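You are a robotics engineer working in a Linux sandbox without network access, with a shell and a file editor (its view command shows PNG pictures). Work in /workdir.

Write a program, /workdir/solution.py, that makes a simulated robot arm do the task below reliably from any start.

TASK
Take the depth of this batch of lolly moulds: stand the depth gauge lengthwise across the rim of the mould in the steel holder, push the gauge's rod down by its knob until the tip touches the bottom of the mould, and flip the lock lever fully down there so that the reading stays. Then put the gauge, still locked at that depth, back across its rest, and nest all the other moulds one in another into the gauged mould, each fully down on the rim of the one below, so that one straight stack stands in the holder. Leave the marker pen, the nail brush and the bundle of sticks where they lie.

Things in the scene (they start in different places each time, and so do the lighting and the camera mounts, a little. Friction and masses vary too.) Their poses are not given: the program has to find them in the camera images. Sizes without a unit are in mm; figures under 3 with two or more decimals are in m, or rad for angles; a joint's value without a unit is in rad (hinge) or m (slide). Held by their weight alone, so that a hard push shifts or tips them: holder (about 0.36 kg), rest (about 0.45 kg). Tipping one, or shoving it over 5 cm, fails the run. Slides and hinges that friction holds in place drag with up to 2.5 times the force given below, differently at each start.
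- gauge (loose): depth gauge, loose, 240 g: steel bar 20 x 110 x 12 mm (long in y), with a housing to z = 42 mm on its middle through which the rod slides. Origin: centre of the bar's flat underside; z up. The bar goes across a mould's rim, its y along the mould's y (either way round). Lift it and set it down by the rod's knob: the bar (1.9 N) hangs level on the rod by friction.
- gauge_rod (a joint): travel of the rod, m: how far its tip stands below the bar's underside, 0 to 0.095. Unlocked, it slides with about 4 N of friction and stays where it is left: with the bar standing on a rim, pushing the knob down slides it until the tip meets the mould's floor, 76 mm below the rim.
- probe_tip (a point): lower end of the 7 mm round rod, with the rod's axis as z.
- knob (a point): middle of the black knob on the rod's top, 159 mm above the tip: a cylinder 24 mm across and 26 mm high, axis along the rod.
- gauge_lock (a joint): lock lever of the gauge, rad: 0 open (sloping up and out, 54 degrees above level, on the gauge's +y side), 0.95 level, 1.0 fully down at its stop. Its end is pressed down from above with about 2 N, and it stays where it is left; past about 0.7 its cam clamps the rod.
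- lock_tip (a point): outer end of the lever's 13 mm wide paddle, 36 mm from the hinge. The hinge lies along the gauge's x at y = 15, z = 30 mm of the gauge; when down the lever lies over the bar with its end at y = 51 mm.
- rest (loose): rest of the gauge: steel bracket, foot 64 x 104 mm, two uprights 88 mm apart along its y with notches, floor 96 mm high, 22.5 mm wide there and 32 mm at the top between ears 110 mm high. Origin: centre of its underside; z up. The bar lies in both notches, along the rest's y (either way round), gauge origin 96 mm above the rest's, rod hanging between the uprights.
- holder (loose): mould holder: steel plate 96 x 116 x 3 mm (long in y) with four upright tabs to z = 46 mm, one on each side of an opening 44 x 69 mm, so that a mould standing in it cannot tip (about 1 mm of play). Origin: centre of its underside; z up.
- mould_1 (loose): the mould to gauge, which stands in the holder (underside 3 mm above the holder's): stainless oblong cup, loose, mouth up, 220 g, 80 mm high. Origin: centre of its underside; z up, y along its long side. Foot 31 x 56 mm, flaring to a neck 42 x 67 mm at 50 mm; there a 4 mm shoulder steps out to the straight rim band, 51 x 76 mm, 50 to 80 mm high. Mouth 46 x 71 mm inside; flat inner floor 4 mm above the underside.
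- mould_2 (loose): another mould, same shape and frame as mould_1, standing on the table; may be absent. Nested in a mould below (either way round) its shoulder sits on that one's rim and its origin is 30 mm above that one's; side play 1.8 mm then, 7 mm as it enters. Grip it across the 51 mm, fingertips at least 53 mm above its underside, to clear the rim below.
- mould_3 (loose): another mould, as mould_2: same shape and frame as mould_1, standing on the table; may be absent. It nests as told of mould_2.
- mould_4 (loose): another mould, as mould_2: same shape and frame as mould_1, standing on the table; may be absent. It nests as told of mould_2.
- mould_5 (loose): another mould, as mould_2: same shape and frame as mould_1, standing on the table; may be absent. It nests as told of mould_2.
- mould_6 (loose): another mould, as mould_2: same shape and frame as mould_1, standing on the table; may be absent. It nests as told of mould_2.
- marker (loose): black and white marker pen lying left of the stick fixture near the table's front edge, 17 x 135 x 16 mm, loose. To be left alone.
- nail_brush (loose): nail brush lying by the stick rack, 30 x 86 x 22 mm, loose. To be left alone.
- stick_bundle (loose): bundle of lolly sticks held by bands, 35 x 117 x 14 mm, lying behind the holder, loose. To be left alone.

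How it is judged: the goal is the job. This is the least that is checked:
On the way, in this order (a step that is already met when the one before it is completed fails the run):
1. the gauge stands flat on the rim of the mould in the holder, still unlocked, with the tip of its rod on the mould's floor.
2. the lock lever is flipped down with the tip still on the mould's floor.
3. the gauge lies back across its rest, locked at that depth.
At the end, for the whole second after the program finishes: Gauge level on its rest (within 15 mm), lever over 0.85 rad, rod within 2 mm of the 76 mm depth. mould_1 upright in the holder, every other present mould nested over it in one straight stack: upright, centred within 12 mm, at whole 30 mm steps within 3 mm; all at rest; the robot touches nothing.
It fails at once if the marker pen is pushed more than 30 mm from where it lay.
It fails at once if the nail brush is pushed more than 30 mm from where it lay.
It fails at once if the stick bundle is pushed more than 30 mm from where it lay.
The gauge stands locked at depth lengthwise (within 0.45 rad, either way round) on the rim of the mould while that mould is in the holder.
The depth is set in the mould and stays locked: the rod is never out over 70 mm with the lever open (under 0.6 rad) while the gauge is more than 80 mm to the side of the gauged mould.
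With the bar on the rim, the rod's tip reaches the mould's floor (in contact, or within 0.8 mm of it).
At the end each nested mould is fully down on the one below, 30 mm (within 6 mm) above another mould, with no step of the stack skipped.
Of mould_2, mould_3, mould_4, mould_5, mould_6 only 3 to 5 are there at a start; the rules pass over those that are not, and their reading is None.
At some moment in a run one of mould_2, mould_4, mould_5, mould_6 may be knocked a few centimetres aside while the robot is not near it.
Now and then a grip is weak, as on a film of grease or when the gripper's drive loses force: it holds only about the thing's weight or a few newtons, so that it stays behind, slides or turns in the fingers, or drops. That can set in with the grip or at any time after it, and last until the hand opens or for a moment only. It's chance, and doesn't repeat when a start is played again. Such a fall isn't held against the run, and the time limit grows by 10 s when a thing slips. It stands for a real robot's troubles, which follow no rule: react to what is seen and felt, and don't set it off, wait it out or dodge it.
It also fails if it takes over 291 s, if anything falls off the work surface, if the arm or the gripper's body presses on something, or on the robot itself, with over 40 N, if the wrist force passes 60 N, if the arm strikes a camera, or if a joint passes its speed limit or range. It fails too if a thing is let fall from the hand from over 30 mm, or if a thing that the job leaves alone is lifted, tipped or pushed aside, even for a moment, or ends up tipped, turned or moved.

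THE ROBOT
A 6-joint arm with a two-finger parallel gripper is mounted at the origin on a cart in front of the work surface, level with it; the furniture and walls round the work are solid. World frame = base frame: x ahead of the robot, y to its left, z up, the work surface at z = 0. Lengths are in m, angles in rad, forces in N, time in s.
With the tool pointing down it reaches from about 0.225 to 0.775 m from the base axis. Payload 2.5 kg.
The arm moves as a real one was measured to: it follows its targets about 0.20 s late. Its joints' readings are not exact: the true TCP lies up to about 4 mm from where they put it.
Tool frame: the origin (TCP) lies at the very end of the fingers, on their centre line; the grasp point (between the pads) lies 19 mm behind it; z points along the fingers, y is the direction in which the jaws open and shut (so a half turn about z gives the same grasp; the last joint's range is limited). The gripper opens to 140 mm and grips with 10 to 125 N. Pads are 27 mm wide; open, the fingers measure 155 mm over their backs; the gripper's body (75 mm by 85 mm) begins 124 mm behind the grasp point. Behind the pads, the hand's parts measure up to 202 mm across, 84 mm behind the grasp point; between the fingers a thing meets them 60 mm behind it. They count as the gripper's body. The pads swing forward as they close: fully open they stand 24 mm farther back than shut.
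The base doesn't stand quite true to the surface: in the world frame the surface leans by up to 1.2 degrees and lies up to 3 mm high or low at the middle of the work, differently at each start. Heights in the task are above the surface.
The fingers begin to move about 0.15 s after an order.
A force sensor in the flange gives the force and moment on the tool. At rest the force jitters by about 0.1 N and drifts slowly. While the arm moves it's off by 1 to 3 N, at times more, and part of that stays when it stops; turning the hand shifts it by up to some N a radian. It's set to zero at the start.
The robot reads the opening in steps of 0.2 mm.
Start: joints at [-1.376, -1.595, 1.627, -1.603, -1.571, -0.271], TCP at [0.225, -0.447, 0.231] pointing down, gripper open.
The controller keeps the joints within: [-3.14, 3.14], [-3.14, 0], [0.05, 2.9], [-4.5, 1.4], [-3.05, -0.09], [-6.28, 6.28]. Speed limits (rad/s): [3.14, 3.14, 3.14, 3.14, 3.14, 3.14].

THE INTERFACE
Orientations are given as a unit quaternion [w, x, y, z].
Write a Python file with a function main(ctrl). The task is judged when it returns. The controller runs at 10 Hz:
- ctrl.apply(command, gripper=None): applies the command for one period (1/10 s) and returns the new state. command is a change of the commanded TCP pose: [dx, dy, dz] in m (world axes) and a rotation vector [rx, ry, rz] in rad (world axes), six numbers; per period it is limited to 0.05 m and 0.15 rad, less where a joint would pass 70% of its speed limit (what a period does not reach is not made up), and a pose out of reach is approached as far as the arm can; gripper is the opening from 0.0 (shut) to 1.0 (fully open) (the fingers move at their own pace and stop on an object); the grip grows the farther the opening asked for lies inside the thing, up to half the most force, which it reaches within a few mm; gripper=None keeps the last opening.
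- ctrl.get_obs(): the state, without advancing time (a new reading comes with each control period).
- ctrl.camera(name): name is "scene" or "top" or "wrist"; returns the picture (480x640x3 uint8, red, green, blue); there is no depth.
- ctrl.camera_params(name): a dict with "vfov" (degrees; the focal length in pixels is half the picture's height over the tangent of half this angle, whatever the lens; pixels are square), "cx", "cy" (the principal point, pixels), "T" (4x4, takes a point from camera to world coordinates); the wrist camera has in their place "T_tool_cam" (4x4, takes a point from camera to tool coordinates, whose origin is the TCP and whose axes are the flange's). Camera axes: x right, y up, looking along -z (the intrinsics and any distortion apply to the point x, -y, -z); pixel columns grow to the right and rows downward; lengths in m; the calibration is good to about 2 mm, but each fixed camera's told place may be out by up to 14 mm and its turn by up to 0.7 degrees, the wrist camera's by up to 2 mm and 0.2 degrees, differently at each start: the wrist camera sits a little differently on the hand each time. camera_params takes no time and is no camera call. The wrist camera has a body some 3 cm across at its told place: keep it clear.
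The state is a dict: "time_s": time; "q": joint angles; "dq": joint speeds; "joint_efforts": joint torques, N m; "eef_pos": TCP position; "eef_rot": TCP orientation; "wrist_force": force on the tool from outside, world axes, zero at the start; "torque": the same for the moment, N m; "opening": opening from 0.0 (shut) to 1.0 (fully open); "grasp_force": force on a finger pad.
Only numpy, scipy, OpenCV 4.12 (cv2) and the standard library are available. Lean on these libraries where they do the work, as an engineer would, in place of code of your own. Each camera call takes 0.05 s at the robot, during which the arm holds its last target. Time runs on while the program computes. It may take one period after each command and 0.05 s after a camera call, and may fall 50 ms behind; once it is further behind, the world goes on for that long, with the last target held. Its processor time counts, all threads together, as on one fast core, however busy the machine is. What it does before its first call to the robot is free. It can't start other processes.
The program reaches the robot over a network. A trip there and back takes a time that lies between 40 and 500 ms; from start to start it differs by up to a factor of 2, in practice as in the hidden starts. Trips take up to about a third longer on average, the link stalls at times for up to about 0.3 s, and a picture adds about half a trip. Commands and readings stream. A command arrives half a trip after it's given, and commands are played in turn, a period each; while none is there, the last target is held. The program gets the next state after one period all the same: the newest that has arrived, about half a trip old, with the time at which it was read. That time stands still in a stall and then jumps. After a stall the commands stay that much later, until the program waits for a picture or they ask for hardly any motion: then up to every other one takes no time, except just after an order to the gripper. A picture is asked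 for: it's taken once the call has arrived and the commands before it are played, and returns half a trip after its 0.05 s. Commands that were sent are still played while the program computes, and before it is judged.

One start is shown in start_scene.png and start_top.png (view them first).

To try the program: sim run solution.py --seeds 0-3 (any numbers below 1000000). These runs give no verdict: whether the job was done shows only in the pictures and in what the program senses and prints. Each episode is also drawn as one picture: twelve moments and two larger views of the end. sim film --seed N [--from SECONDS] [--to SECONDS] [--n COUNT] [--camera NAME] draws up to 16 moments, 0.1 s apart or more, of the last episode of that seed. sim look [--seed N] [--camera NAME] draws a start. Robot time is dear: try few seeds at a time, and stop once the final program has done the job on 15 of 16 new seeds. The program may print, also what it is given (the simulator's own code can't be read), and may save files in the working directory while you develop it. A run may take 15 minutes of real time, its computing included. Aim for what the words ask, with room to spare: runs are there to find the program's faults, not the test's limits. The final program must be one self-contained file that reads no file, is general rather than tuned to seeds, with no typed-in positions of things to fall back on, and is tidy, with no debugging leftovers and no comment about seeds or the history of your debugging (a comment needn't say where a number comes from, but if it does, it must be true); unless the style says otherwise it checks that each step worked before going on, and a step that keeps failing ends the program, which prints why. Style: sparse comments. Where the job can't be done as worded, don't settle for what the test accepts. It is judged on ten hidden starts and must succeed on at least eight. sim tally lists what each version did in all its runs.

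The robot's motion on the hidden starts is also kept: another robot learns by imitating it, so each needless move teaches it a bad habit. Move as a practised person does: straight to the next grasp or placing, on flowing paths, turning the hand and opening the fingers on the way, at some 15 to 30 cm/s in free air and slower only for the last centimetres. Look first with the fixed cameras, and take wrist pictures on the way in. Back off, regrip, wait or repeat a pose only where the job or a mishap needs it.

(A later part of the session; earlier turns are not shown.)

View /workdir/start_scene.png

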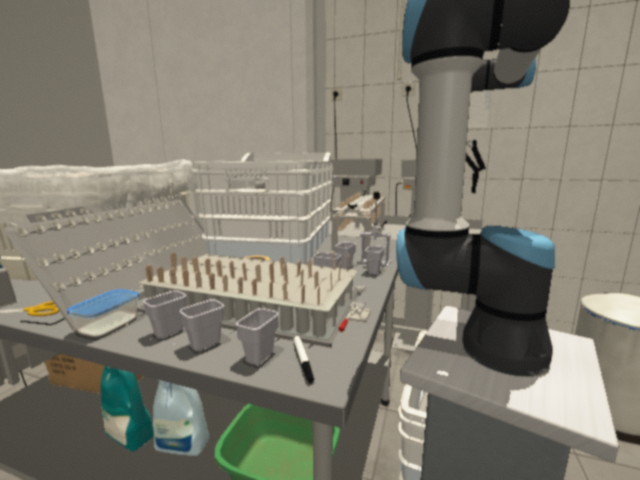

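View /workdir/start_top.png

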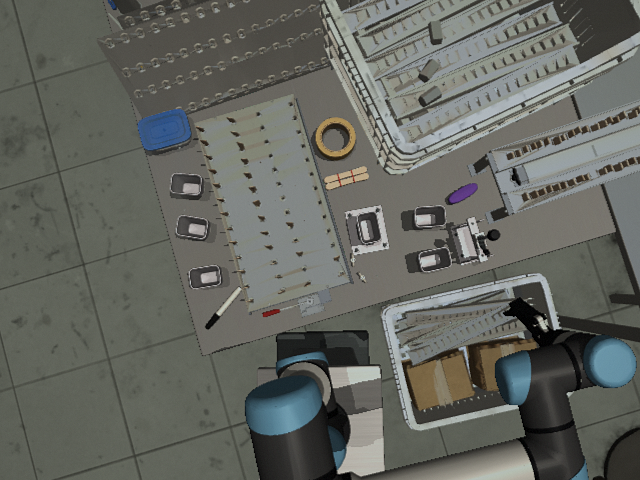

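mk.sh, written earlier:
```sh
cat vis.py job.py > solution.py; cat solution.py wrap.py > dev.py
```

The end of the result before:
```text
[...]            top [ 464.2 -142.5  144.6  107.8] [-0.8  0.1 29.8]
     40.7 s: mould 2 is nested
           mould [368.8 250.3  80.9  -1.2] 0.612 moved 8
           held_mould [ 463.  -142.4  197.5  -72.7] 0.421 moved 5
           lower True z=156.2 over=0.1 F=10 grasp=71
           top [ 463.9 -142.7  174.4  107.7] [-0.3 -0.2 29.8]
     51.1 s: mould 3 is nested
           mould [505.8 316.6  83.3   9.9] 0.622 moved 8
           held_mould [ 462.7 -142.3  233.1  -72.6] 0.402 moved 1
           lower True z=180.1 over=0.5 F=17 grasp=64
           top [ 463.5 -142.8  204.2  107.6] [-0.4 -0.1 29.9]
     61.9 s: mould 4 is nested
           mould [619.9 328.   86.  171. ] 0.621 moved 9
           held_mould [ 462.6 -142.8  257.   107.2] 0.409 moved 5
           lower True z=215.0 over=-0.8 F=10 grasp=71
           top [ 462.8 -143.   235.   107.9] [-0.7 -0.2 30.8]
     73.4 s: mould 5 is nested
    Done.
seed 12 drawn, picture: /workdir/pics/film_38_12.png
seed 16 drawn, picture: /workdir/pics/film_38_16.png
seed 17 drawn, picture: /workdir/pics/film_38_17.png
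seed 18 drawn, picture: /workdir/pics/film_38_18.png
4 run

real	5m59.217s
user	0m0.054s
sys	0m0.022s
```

```bash
cd /workdir && cat vis.py && cat job.py && cat mk.sh wrap.py; ls pics | tail -20
```

View /workdir/pics/film_38_17.png

View /workdir/pics/film_38_12.png

```text
import itertools
from collections import deque

import cv2
import numpy as np
from scipy.optimize import linear_sum_assignment
from scipy.spatial.transform import Rotation

cv2.setNumThreads(1)
MM = 1e-3


# ---------------------------------------------------------------- geometry

def pose(xyz, yaw=0.0):
    T = np.eye(4)
    T[:3, :3] = Rotation.from_euler("z", yaw).as_matrix()
    T[:3, 3] = xyz
    return T


def moved(T, step):
    """T shifted by step[:3] and turned about its own origin by step[3:], in world axes."""
    out = T.copy()
    out[:3, :3] = Rotation.from_rotvec(step[3:]).as_matrix() @ T[:3, :3]
    out[:3, 3] += step[:3]
    return out


def up(T, dz):
    return moved(T, [0, 0, dz, 0, 0, 0])


def heading(T):
    return np.arctan2(T[1, 0], T[0, 0])


def azimuth(T):
    return np.arctan2(T[1, 3], T[0, 3])


def nearest(angle, to, period=2 * np.pi):
    return angle + period * np.round((to - angle) / period)


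def apart(a, b):
    return np.linalg.norm(a[:2, 3] - b[:2, 3])


# ---------------------------------------------------------------- edge models
# A model has a row per edge point: position (m) and the direction from dark to bright.

def line(a, b, bright, count):
    share = (np.arange(count)[:, None] + 0.5) / count
    points = (np.array(a) + share * np.subtract(b, a)) * MM
    return np.hstack([points, np.tile(bright, (count, 1))])


def dark_disc(x, y, z, radius, count=8):
    angle = np.linspace(0, 2 * np.pi, count, endpoint=False)
    out = np.stack([np.cos(angle), np.sin(angle), 0 * angle], 1)
    return np.hstack([([x, y, z] + radius * out) * MM, out])


def plate(hx, hy, z, screw_x, screw_y):
    parts = []
    for s in (-1, 1):
        parts += [line((s * hx, -hy, z), (s * hx, hy, z), (-s, 0, 0), 16),
                  line((-hx, s * hy, z), (hx, s * hy, z), (0, -s, 0), 10),
                  dark_disc(s * screw_x, screw_y, z + 1, 4.5),
                  dark_disc(s * screw_x, -screw_y, z + 1, 4.5)]
    return np.vstack(parts)


def oblong(hx, hy, radius, z, spacing):
    """A rounded rectangle, darker inside."""
    x, y = hx - radius, hy - radius
    parts = [dark_disc(0, 0, z, radius, 16)[np.arange(16) % 4 > 0]]
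    parts[0][:, :2] += np.sign(parts[0][:, 3:5]) * [x * MM, y * MM]
    for s in (-1, 1):
        parts += [line((s * hx, -y, z), (s * hx, y, z), (s, 0, 0), round(2 * y / spacing)),
                  line((-x, s * hy, z), (x, s * hy, z), (0, s, 0), round(2 * x / spacing))]
    return np.vstack(parts)


def negative(model):
    return model * [1, 1, 1, -1, -1, -1]


def paddle(lever):
    """Corners of the lever's paddle in the gauge's frame."""
    signs = np.array(list(itertools.product((-1, 1), repeat=3)))
    corners = np.vstack([signs * ([5.3, 6.7, 1.9] + 1.2 * e) for e in np.eye(3)]) + [0, 30.2, 0]
    return (Rotation.from_euler("x", 0.95 - lever).apply(corners) + [0, 15, 30]) * MM


def lying(long_side_up):
    """A mould's pose when it lies on its foot's edge and its shoulder, mouth towards +x, round the origin."""
    T = pose((0, 0, 0), np.pi / 2 * long_side_up)
    T = moved(T, [0, 0, 0, 0, np.pi / 2 - np.arctan2(10, 50), 0])
    corners = np.vstack([BAND, TAPER]) @ T[:3, :3].T
    return moved(T, [-corners[:, 0].max() + 0.04, 0, -corners[:, 2].min(), 0, 0, 0])


def bar_model():
    parts = [dark_disc(0, -40, 12, 3), dark_disc(0, 0, 47, 8, 12)]
    for s in (-1, 1):
        parts += [line((10 * s, 22, 12), (10 * s, 55, 12), (-s, 0, 0), 6),
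                  line((10 * s, -55, 12), (10 * s, -16, 12), (-s, 0, 0), 6),
                  line((-10, 55 * s, 12), (10, 55 * s, 12), (0, -s, 0), 4)]
    return np.vstack(parts)


def open_fingers_model():
    parts = []
    for s in (-1, 1):
        parts += [line((-11, 70 * s, -24), (11, 70 * s, -24), (0, -s, 0), 12),
                  line((13.5, 71 * s, -24), (13.5, 76 * s, -24), (1, 0, 0), 6)]
    return np.vstack(parts)


RIM_LINE = oblong(24.8, 37.3, 12, 0, 4)
MOUTH = oblong(23.3, 35.8, 10.5, 0, 3)
LIP = oblong(26.2, 38.7, 13.4, 0, 3.2)
SHOULDER = oblong(25.5, 38, 12.5, -30, 4)
FLOOR = negative(oblong(13.4, 26.4, 6, -76, 3))
RIM = np.vstack([MOUTH, negative(LIP)])
BAND = np.vstack([LIP, SHOULDER])[:, :3]
TAPER = np.vstack([oblong(21, 33.5, 9, -30, 30), oblong(15.5, 28, 7, -80, 30)])[:, :3]
HOLDER = plate(48, 58, 3, 37.5, 46.5)
REST = plate(32, 52, 2.5, 22, 28)
BAR = bar_model()
KNOB = np.vstack([dark_disc(0, 0, s * z, r, 24)[:, :3] for s in (-1, 1) for z, r in ((9, 12), (13, 9))])


# ---------------------------------------------------------------- vision

def sample(image, uv):
    flat = uv.reshape(-1, uv.shape[-2], 2).astype(np.float32)
    return cv2.remap(image, flat, None, cv2.INTER_LINEAR).reshape(uv.shape[:-1] + image.shape[2:])


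def gradient(image):
    return np.dstack([cv2.Scharr(image, -1, 1, 0), cv2.Scharr(image, -1, 0, 1)]) / 32


class View:
    """A picture and its camera's pose; glow is how many pixels blur takes off a dark shape's outline."""

    def __init__(self, rgb, params, T, glow=0.0):
        self.T, self.glow = T, glow
        self.focal = rgb.shape[0] / 2 / np.tan(np.radians(params["vfov"] / 2))
        self.centre = np.array([params["cx"], params["cy"]]) - 0.5
        self.gray = cv2.cvtColor(rgb.astype(np.float32), cv2.COLOR_RGB2GRAY)
        self.slope = gradient(cv2.GaussianBlur(self.gray, (5, 5), 0.8))
        # Edge directions of nearly unit length, in light and in shadow alike.
        crest = cv2.dilate(self.slope[..., 0] ** 2 + self.slope[..., 1] ** 2, np.ones((3, 3), np.uint8))
        self.edges = self.slope / np.sqrt(crest + 1.5)[..., None]

    def ignore_fingers(self):
        black = np.median(self.gray[-20:, 220:380])
        dark = self.gray < (black + np.percentile(self.gray[:240], 3)) / 2
        hidden = cv2.dilate(dark.astype(np.uint8), np.ones((5, 5), np.uint8)) > 0
        self.slope[hidden], self.edges[hidden] = np.nan, 0
        return self

    def project(self, points):
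        c = (points - self.T[:3, 3]) @ self.T[:3, :3]
        return self.centre + self.focal * c[..., :2] / c[..., 2:] * [-1, 1]

    def pixel(self, T):
        return np.linalg.norm(T[:3, 3] - self.T[:3, 3]) / self.focal

    def brightness(self, point, T):
        return cv2.getRectSubPix(self.gray, (3, 3), tuple(self.project(T[:3, :3] @ point + T[:3, 3]))).mean()

    def outline(self, model, T):
        """World points, pixels and unit pixel normals of a model at pose T."""
        at, bright = model[:, :3] @ T[:3, :3].T + T[:3, 3], model[:, 3:] @ T[:3, :3].T
        uv = self.project(at)
        normal = self.project(at + MM * bright) - uv
        return at, uv, normal / np.linalg.norm(normal, axis=1, keepdims=True)

    def silhouette(self, corners, T, count):
        """Model of a dark convex body's outline as seen from here."""
        uv = self.project(corners @ T[:3, :3].T + T[:3, 3])
        hull = corners[cv2.convexHull(uv.astype(np.float32), returnPoints=False)[:, 0]]
        sides = np.roll(hull, -1, 0) - hull
        out = np.cross(sides, (self.T[:3, 3] - T[:3, 3]) @ T[:3, :3])
        lengths = np.linalg.norm(out, axis=1)
        out *= (np.sign(((hull - hull.mean(0)) * out).sum(1)) / lengths)[:, None]
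        ends = np.cumsum(lengths)
        run = (np.arange(count) + 0.5) / count * ends[-1]
        k = np.searchsorted(ends, run)
        points = hull[k] + sides[k] * (1 - (ends[k] - run) / lengths[k])[:, None]
        return np.hstack([points - self.glow * self.pixel(T) * out[k], out[k]])

    def mould(self, T):
        """Model of the edges of an open mould at T that show from here."""
        eye = (self.T[:3, 3] - T[:3, 3]) @ T[:3, :3]
        through = FLOOR[:, :2] + (eye[:2] - FLOOR[:, :2]) * (FLOOR[:, 2:3] / (FLOOR[:, 2:3] - eye[2]))
        lip_lean, shoulder_lean = (((eye - m[:, :3]) * m[:, 3:]).sum(1) / eye[2] for m in (LIP, SHOULDER))
        return np.vstack([RIM, LIP[lip_lean < 0.02], SHOULDER[shoulder_lean > 0.08],
                          FLOOR[(np.abs(through) < [21 * MM, 33.5 * MM]).all(1)]])

    def lying_mould(self, ground, attitude):
        """Model of the outline of a mould lying at ground @ attitude, be it lighter or darker than the table."""
        band, taper = (self.silhouette(part @ attitude[:3, :3].T + attitude[:3, 3], ground, 48) for part in (BAND, TAPER))
        cover = cv2.convexHull(self.outline(band, ground)[1].astype(np.float32))
        shown = [cv2.pointPolygonTest(cover, tuple(uv), False) < 0 for uv in self.outline(taper, ground)[1]]
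        model = np.vstack([band, taper[shown]])
        return np.vstack([model, negative(model)])

    def news(self, before, area):
        """Where, at about table height, most edges show that the earlier view lacked; best first."""
        now, then = (np.linalg.norm(view.slope, axis=2) for view in (self, before))
        fresh = np.clip(now - cv2.dilate(then, np.ones((3, 3), np.uint8)) - 2, 0, 4)
        x, y = np.meshgrid(np.arange(*area[:2], 4 * MM), np.arange(*area[2:], 4 * MM))
        amount = cv2.GaussianBlur(sample(fresh, self.project(np.dstack([x, y, 0.04 + 0 * x]))), (0, 0), 8)
        peaks = np.nonzero((amount == cv2.dilate(amount, np.ones((15, 15), np.uint8))) & (amount > 0.3))
        return [pose((x[at], y[at], 0)) for at in sorted(zip(*peaks), key=lambda at: -amount[at])]

    def score(self, model, T):
        _, uv, normal = self.outline(model, T)
        return float((sample(self.edges, uv) * normal).sum(1).clip(0).mean())

    def search(self, model, T, reach, turn=0.0, rises=(0.0,)):
        """Best pose on a grid round T, and its score."""
        step = 1.6 * self.pixel(T)
        ticks = step * np.arange(-int(reach / step), int(reach / step) + 1)
        shifts = np.stack(np.meshgrid(ticks, ticks), -1).reshape(-1, 2).astype(np.float32)
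        turn_step = step / np.abs(model[:, :2]).max()
        best = -1.0, T
        for yaw in turn_step * np.arange(-int(turn / turn_step), int(turn / turn_step) + 1):
            for rise in rises:
                trial = moved(T, [0, 0, rise, 0, 0, yaw])
                at, uv, normal = self.outline(model, trial)
                flow = np.stack([(self.project(at + MM * e) - uv).ravel() / MM for e in np.eye(3)[:2]])
                grid = shifts @ flow.astype(np.float32) + uv.ravel().astype(np.float32)
                seen = sample(self.edges, grid.reshape(len(shifts), -1, 2))
                scores = np.einsum("spd,pd->sp", seen, normal.astype(np.float32)).clip(0).mean(1)
                k = scores.argmax()
                if scores[k] > best[0]:
                    best = float(scores[k]), moved(trial, [*shifts[k], 0, 0, 0, 0])
        return best[1], best[0]

    def refine(self, model, T, freedom):
        """Robust fit of the model to the nearest edges; freedom is the pose's prior spread."""
        offsets = np.arange(-4, 4.01, 0.5)
        prior = np.diag(1 / np.maximum(freedom, 1e-6) ** 2)
        total = np.zeros(6)
        rows = np.arange(len(model))
        for spread in (2.0, 1.5, 1.0, 0.7, 0.5, 0.5):
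            at, uv, normal = self.outline(model, T)
            across = uv[:, None] + offsets[:, None] * normal[:, None]
            profile = (sample(self.slope, across) * normal[:, None]).sum(2)
            peaks = (profile[:, 1:-1] >= profile[:, :-2]) & (profile[:, 1:-1] > profile[:, 2:])
            profile = np.nan_to_num(profile)
            appeal = peaks * profile[:, 1:-1] * np.exp(-offsets[1:-1] ** 2 / (4 * spread ** 2))
            k = appeal.argmax(1) + 1
            a, b, c = (profile[rows, k + i] for i in (-1, 0, 1))
            miss = offsets[k] + 0.25 * np.clip((a - c) / np.minimum(a - 2 * b + c, -1e-6), -1, 1)
            weight = (appeal.max(1) > 0) * b ** 2 / (b ** 2 + 3) / (1 + (miss / spread) ** 2) ** 2 / 0.4 ** 2
            shift = np.stack([((self.project(at + 1e-4 * e) - uv) * normal).sum(1) / 1e-4 for e in np.eye(3)], 1)
            J = np.hstack([shift, np.cross(at - T[:3, 3], shift)])
            step = np.linalg.solve(J.T * weight @ J + prior, J.T @ (weight * miss) - prior @ total)
            total += step
            T = moved(T, step)
        return T

    def scan(self, model, z, yaws, area, ridges=False):
        """Local best matches of a flat model at height z within area (x0, x1, y0, y1), best first."""
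        cell, pad = 2 * MM, 40
        x, y = np.meshgrid(np.arange(area[0] - pad * cell, area[1] + pad * cell, cell),
                           np.arange(area[2] - pad * cell, area[3] + pad * cell, cell))
        uv = self.project(np.dstack([x, y, z + 0 * x])).astype(np.float32)
        flat = np.log(np.maximum(cv2.remap(self.gray, uv, None, cv2.INTER_CUBIC), 0) + 30)
        answers = []
        for angle in np.arange(8) * np.pi / 8:
            dx, dy = np.cos(angle), np.sin(angle)
            ahead, behind = (cv2.warpAffine(flat, np.array([[1, 0, s * dx], [0, 1, s * dy]]), flat.shape[::-1])
                             for s in ((-1.6, 1.6) if ridges else (-0.8, 0.8)))
            answer = flat - np.maximum(ahead, behind) if ridges else ahead - behind
            answers.append(np.clip(answer * (100 / 0.15), 0 if ridges else -100, 100).astype(np.int16))
        answers += answers if ridges else [-a for a in answers]
        x, y = x[pad:-pad, pad:-pad], y[pad:-pad, pad:-pad]
        best, best_yaw = np.zeros(x.shape, np.int16), np.zeros(x.shape, np.float32)
        for yaw in yaws:
            cells = np.rint(model[:, :2] @ pose((0, 0, 0), yaw)[:2, :2].T / cell).astype(int) + pad
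            ways = np.rint((np.arctan2(model[:, 4], model[:, 3]) + yaw) * 8 / np.pi).astype(int) % 16
            total = np.zeros_like(best)
            for (i, j), way in zip(cells, ways):
                total += answers[way][j:j + x.shape[0], i:i + x.shape[1]]
            best_yaw[total > best] = yaw
            np.maximum(best, total, out=best)
        found = []
        for _ in range(12):
            at = np.unravel_index(best.argmax(), best.shape)
            found.append((pose((x[at], y[at], z), best_yaw[at]), best[at] / 100 / len(model)))
            cv2.circle(best, (int(at[1]), int(at[0])), 22, 0, -1)
        return found

    def rim_likeness(self, T):
        """How much of a thin bright ring round a darker mouth shows near T in a distant view."""
        ticks = np.arange(-2, 3) * MM
        shifts = np.stack(np.meshgrid(ticks, ticks, [0.0]), -1).reshape(-1, 1, 1, 3)
        across = np.array([-5, -3, -1, 0, 1, 3, 5])[:, None] * MM
        best = 0.0, 0.0
        for turn in (-0.04, 0, 0.04):
            R = moved(T, [0, 0, 0, 0, 0, turn])[:3, :3]
            points = (RIM_LINE[:, None, :3] + across * RIM_LINE[:, None, 3:]) @ R.T + T[:3, 3]
            level = np.log(sample(self.gray, self.project(points + shifts)) + 30)
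            inside, rim, outside = level[..., :2].min(2), level[..., 2:5].max(2), level[..., 5:].min(2)
            step = np.clip((rim - inside) / 0.3, 0, 1)
            ridge = np.clip((rim - outside) / 0.06, 0, 1)
            best = max(best, *zip((step * ridge).mean(1), np.median(rim, 1)))
< truncated lines 317-875 >
...   def return_gauge(self):
        arm = self.arm
        held = np.linalg.inv(arm.tool()) @ self.gauge
        held[:3, 3] = 0, 0, KNOB_TO_TIP - DEPTH - KNOB_GRIP
        target = pose(self.notch[:3, 3], nearest(heading(self.notch), heading(self.gauge), np.pi))
        seat = self.unwound(hand_for(held, target))
        carry = self.rim[2, 3] + KNOB_TO_TIP - KNOB_GRIP + 0.035
        arm.go(at_height(arm.hand, max(carry, arm.hand[2] + 0.035)), at_height(seat, carry), raised(seat, 0.045),
               speeds=[0.2, FAST, 0.15], blend=0.025)
        while True:
            arm.arrive(6 * MM)
            arm.note_grip()
            seen, score = locate_held_gauge(arm.look(), arm.tool() @ held)
            if score > SEEN:
                seat = self.unwound(hand_for(np.linalg.inv(arm.tool()) @ seen, target))
            met = arm.lower(seat, [(0.02, NEAR), (7 * MM, 0.04), (-10 * MM, CREEP)], np.mean(arm.pushes) + 5)
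            if met and arm.height > seat[2] + 9 * MM:
                self.mishap("the gauge caught on the rest")
                arm.go(raised(seat, 0.045), speeds=NEAR)
            elif not met and arm.grip_shifted():
                self.mishap("the gauge shifted in the fingers")
            else:
                break
        if met:
            self.notch[2, 3] += arm.height - seat[2]

    def unwound(self, hand):
        hand[3] = nearest(hand[3], self.arm.hand[3])
        return hand

    # The moulds

    def stack_moulds(self):
        arm = self.arm
        self.nest_yaw = nearest(heading(self.rim) + np.pi / 2, arm.hand[3], np.pi)
        self.update_moulds()
        nested = lost = 0
        while self.moulds or lost:
            if not self.moulds:
                self.moulds, lost = [self.recover_mould()], lost - 1
            self.moulds.sort(key=lambda T: apart(T, self.rim))
            mould = self.approach_mould(self.moulds.pop(0))
            if mould is None:
                self.mishap("a mould does not stand where it stood")
                lost += 1
                continue
            try:
                self.grip_mould(mould)
                self.nest_mould()
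            except Slipped as slip:
                self.mishap(f"a mould slipped: {slip}")
                arm.open(self.width + MOULD_GAP - MOULD_WIDTH)
                if apart(arm.tool(), mould) < 0.04:
                    self.moulds.append(mould)
                    continue
                if apart(arm.tool(), self.rim) > 0.02:
                    self.travel(hand_at(self.rim[:2, 3], self.rim[2, 3] + 0.1, self.nest_yaw))
                    arm.arrive(2 * MM)
            if self.settle_mould():
                nested += 1
                self.report(f"mould {nested} is nested")
                self.update_moulds()
            else:
                lost += 1
        if nested < 3:
            raise Failure(f"only {nested} loose moulds were found")

    def travel(self, goal):
        """Take the empty hand up, across and down to goal."""
        arm = self.arm
        distance = np.linalg.norm(goal[:2] - arm.hand[:2])
        if distance < 0.08:
            arm.go(at_height(arm.hand, max(arm.hand[2], goal[2])), goal)
            return
        clear = max(min(arm.hand[2] + 0.05, 0.28), goal[2] + 0.02, CLUTTER_HEIGHT + 0.035 if distance > 0.25 else 0)
        arm.go(at_height(arm.hand, clear), at_height(goal, clear), goal)

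    def approach_mould(self, guess):
        """Come over the mould and measure it, once more if it is half hidden; None if it is not there."""
        arm = self.arm
        yaw = self.nest_yaw + max(azimuth(guess) - azimuth(self.rim), 0.5)
        arm.set_gap(MOULD_GAP)
        for _ in range(3):
            yaw = nearest(heading(guess) + np.pi / 2, yaw, np.pi)
            self.travel(hand_at(guess[:2, 3], guess[2, 3] + LOOK_HEIGHT, yaw))
            arm.arrive(6 * MM)
            mould, score = locate_mould(arm.look().ignore_fingers(), guess, [*self.moulds, self.rim])
            if score > CLEARLY_SEEN:
                return mould
            if score < FAINTLY_SEEN:
                break
            guess = pose([*mould[:2, 3], guess[2, 3]], heading(mould))
        return None

    def grip_mould(self, mould):
        """Grip it across its width or, if a neighbour leaves the fingers no room there, across its length."""
        arm = self.arm
        grips = []
        for width, turn, spare in ((MOULD_WIDTH, np.pi / 2, MOULD_GAP - MOULD_WIDTH), (MOULD_WIDTH, np.pi / 2, 9 * MM),
                                   (MOULD_LENGTH, 0, 10 * MM)):
            hand = hand_at(mould[:2, 3], mould[2, 3] - MOULD_GRIP, nearest(heading(mould) + turn, arm.hand[3], np.pi))
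            grips.append((min(finger_room(hand, width + spare, [*self.moulds, self.rim]), 4 * MM), width, spare, hand))
        best = max(grips, key=lambda grip: grip[0])
        _, self.width, spare, grip = best
        arm.set_gap(self.width + spare)
        if best is grips[0] and mould[2, 3] < MOULD_HEIGHT + 0.02:
            arm.go(raised(grip, 0.04), grip, speeds=[FAST, 0.12])
            arm.arrive(12 * MM)
        elif self.feel_down(grip, 0.03) > 0.012:
            raise Slipped("a finger met something beside it")
        arm.grip(self.width)
        self.held = np.linalg.inv(arm.tool()) @ mould
        self.held[1, 3] = 0

    def feel_down(self, goal, height):
        """Go to this height over goal and creep down from there; how far short of goal the hand is stopped."""
        arm = self.arm
        arm.go(at_height(goal, max(arm.hand[2], goal[2] + height)), raised(goal, height))
        arm.arrive(MM)
        return arm.height - goal[2] if arm.lower(goal, [(0, CREEP)], np.mean(arm.pushes) + 5) else 0.0

    def seat_pose(self):
        """The hand pose that puts the held mould's shoulder on the stack's rim."""
        hand = hand_for(self.held @ pose((0, 0, -STACK_STEP)), self.rim)
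        if abs(nearest(hand[3] - self.nest_yaw, 0)) > np.pi / 2:
            hand = hand_for(self.held @ pose((0, 0, -STACK_STEP), np.pi), self.rim)
        return self.unwound(hand)

    def nest_mould(self):
        """Carry the held mould into the stack's mouth, lower it until it is felt to sit, and let go."""
        arm = self.arm
        neck = MOULD_HEIGHT - STACK_STEP
        seat = self.seat_pose()
        far = apart(hand_frame(seat), arm.tool()) > 0.25
        clear = max(seat[2] + neck + 0.04, arm.hand[2] + 0.06, CLUTTER_HEIGHT + MOULD_HEIGHT if far else 0)
        arm.go(at_height(arm.hand, clear), at_height(seat, clear), raised(seat, neck), raised(seat, MOULD_GRIP + 3 * MM),
               speeds=[FAST, FAST, 0.15, NEAR], blend=0.025)
        speed = 0.06
        while True:
            arm.arrive(6 * MM)
            arm.note_grip()
            seen, score = locate_held_mould(arm.look().ignore_fingers(), arm.tool() @ self.held)
            if score > FAINTLY_SEEN:
                self.held = np.linalg.inv(arm.tool()) @ seen
            else:
                speed = CREEP
            seat = self.seat_pose()
            met = arm.lower(seat, [(0.02, speed), (4 * MM, speed), (-4 * MM, CREEP)], np.mean(arm.pushes) + 5.5)
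            if met and arm.height > seat[2] + 4 * MM:
                self.mishap("a mould caught on its way in")
                arm.go(raised(arm.hand, 0.01), speeds=NEAR)
                speed = CREEP
            elif not met and arm.grip_shifted():
                self.mishap("a mould shifted in the fingers")
            else:
                break
        arm.open(self.width + MOULD_GAP - MOULD_WIDTH)

    def settle_mould(self):
        """Whether one more mould sits fully down on the stack; one that hangs askew in it is nested again."""
        arm, waited = self.arm, False
        while True:
            view = arm.look().ignore_fingers()
            seated = self.rim @ pose((0, 0, STACK_STEP))
            for expected in (seated, self.rim):
                rim, score = locate_rim(view, expected, 0.01, 0.06, np.array([-3, 3]) * MM, LEANING)
                if score > SEEN and abs(rim[2, 3] - expected[2, 3]) < 3.5 * MM:
                    self.rim = rim
                    return expected is seated
            if not waited:
                arm.hold(5)
                waited = True
                continue
            self.mishap("a mould hangs askew in the stack")
            askew, score = locate_askew_mould(view, seated)
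            if score < FAINTLY_SEEN:
                raise Failure("the top of the stack is not to be made out")
            self.feel_down(hand_at(askew[:2, 3], askew[2, 3] - MOULD_GRIP + 4 * MM, arm.hand[3]), 0.03)
            try:
                arm.grip(self.width)
                self.held = np.linalg.inv(arm.tool()) @ askew
                self.nest_mould()
            except Slipped:
                arm.open(self.width + MOULD_GAP - MOULD_WIDTH)

    # Moulds that were knocked over or dropped

    def recover_mould(self):
        """Find a lost mould from above, stand it up if it lies, and tell where it stands."""
        arm = self.arm
        arm.set_gap(FULL_GAP)
        self.travel(self.park)
        arm.arrive(2 * MM)
        spots = [moved(T, self.top_error) for T in arm.overview().news(self.first_view, WORK_AREA)]
        for spot in [T for T in spots if apart(T, self.rim) > 0.06 and apart(T, self.rest) > 0.05][:3]:
            for _ in range(4):
                self.travel(hand_at(spot[:2, 3], 0.26, azimuth(spot) - np.pi / 2))
                arm.arrive(2 * MM)
                view = arm.look().ignore_fingers()
                mould, score = best_of(locate_mould(view, up(spot, z + MOULD_HEIGHT), [self.rim]) for z in SURFACES)
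                if score > CLEARLY_SEEN:
                    return mould
                ground, attitude, score = locate_lying_mould(view, spot)
                if score < CLEARLY_SEEN:
                    break
                try:
                    if self.grip_lying_mould(ground, attitude):
                        spot = self.stand_up()
                except Slipped as slip:
                    self.mishap(f"the lying mould slipped: {slip}")
                    spot = pose([*arm.hand[:2], 0])
                arm.open(FULL_GAP * 0.75)
                arm.go(at_height(arm.hand, 0.2))
        raise Failure("a mould is lost, or lies so that it cannot be stood up")

    def grip_lying_mould(self, ground, attitude):
        """Grip it across its band from above. If something is in the hand's way, drag the mould from it instead."""
        arm, mould = self.arm, ground @ attitude
        width = MOULD_LENGTH if abs(attitude[1, 1]) > 0.5 else MOULD_WIDTH
        band = mould[:3, 3] - 14 * MM * mould[:3, 2]
        grip = hand_at(band, band[2] - 16 * MM, nearest(heading(ground), azimuth(ground) - 1))
        arm.set_gap(width + 13 * MM)
        arm.go(at_height(grip, arm.hand[2]))
        moment = arm.obs["torque"]
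        if self.feel_down(grip, 0.065) < 0.01:
            arm.grip(width)
            self.held = np.linalg.inv(arm.tool()) @ mould
            return True
        self.mishap("there is no room for the hand beside the lying mould")
        away = np.sign((moment - arm.met_moment) @ ground[:3, 0]) * ground[:3, 1]
        ends = hand_at(ground[:2, 3] - 8 * MM * ground[:2, 0], ground[2, 3] + 0.012, nearest(grip[3] + np.pi / 2, azimuth(ground) - 1, np.pi))
        arm.go(at_height(arm.hand, 0.2))
        arm.set_gap(MOULD_HEIGHT + 16 * MM)
        if self.feel_down(ends, 0.065) > 0.012:
            raise Failure("a lying mould is hemmed in")
        arm.grip(MOULD_HEIGHT - 4 * MM)
        start, shift = arm.hand, np.r_[0.025 * away[:2], 0, 0, 0]
        arm.go(raised(start, 3 * MM), raised(start + shift, 3 * MM), raised(start + shift, MM), speeds=0.04)
        arm.arrive(MM)
        return False

    def stand_up(self):
        """Turn the held mould upright and set it down at the outermost place where one stood, the hand leaning outward."""
        arm = self.arm
        place = max(self.places, key=lambda T: abs(azimuth(T) - azimuth(self.rim)))
        outward = azimuth(place) + np.sign(azimuth(place) - azimuth(self.rim)) * np.pi / 2
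        spot = pose([*(place[:2, 3] + 0.012 * np.array([np.cos(outward), np.sin(outward)])), 0])
        down = hand_at(spot[:2, 3], MOULD_HEIGHT, nearest(outward + np.pi, azimuth(place) - 1), -1.3)
        down[:3] -= hand_frame(down)[:3, :3] @ self.held[:3, 3]
        over = hand_at(down, 0.22, down[3])
        arm.go(at_height(arm.hand, 0.22), over, raised(down, 0.1), speeds=[0.2, 0.2, 0.12])
        self.feel_down(raised(down, -0.012), 0.028)
        return spot


def main(ctrl):
    try:
        Job(ctrl).run()
        print("Done.")
    except Failure as why:
        print(f"Stopped: {why}.")
cat vis.py job.py > solution.py; cat solution.py wrap.py > dev.py

import pickle as _pk, traceback as _tb
_main = main
class _Log:
    def __init__(s, c): s.c=c; s.log=[]; s.pics=[]; s.g=None
    def apply(s, cmd, gripper=None):
        o=s.c.apply(cmd, gripper)
        if gripper is not None: s.g=gripper
        s.log.append((np.array(cmd), s.g, o)); return o
    def get_obs(s): return s.c.get_obs()
    def camera_params(s, n): return s.c.camera_params(n)
    def camera(s, n):
        im=s.c.camera(n); s.pics.append((n, im, s.c.get_obs(), len(s.log))); return im
def main(ctrl):
    np.set_printoptions(suppress=True, linewidth=200)
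    L=_Log(ctrl); p={n: ctrl.camera_params(n) for n in ("top","wrist","scene")}
    key=f"{p['top']['T'][0,3]:.4f}_{p['top']['T'][1,3]:.4f}"
    print("key", key)
    try: _main(L)
    except Exception: print(_tb.format_exc())
    _pk.dump((p, L.pics, L.log), open(f"data/r_{key}.pkl","wb"))

def _f(x):
    if getattr(x,'shape',0)==(4,4): return str(np.r_[x[:3,3]*1e3,np.degrees(heading(x))].round(1))
    if isinstance(x,(tuple,list)): return ' '.join(map(_f,x))
    return f'{x:.3f}' if isinstance(x,(float,np.floating)) else str(x)
def _trace(name):
    fn=globals()[name]
    def g(*a,**k):
        r=fn(*a,**k); print('      ',name[7:],_f(r), ('moved %.0f'%(1e3*np.linalg.norm(r[0][:3,3]-a[1][:3,3]))) if name in('locate_mould','locate_held_mould','locate_held_gauge') else ''); return r
    globals()[name]=g
for _n in ('locate_knob','locate_paddle','locate_held_gauge','locate_mould','locate_held_mould','locate_askew_mould','locate_lying_mould'): _trace(_n)
_lower=Arm.lower
def _lw(s,c,sp,lim):
    r=_lower(s,c,sp,lim); print(f"       lower {r} z={s.height*1e3:.1f} over={(s.height-c[2])*1e3:.1f} F={s.push:.0f} grasp={s.obs['grasp_force']:.0f}"); return r
Arm.lower=_lw
_settle=Job.settle_mould
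def _st(s):
    a=s.rim.copy();r=_settle(s); print('       top',_f(s.rim),((s.rim-a)[:3,3]*1e3).round(1)); return r
Job.settle_mould=_st
film_34_11.png
film_34_12.png
film_34_13.png
film_34_14.png
film_34_15.png
film_34_3.png
film_34_9.png
film_38_12.png
film_38_16.png
film_38_17.png
film_38_18.png
look_1.png
look_2.png
look_3.png
look_4.png
look_5.png
look_6.png
look_7.png
look_8.png
part_0_12.png
```

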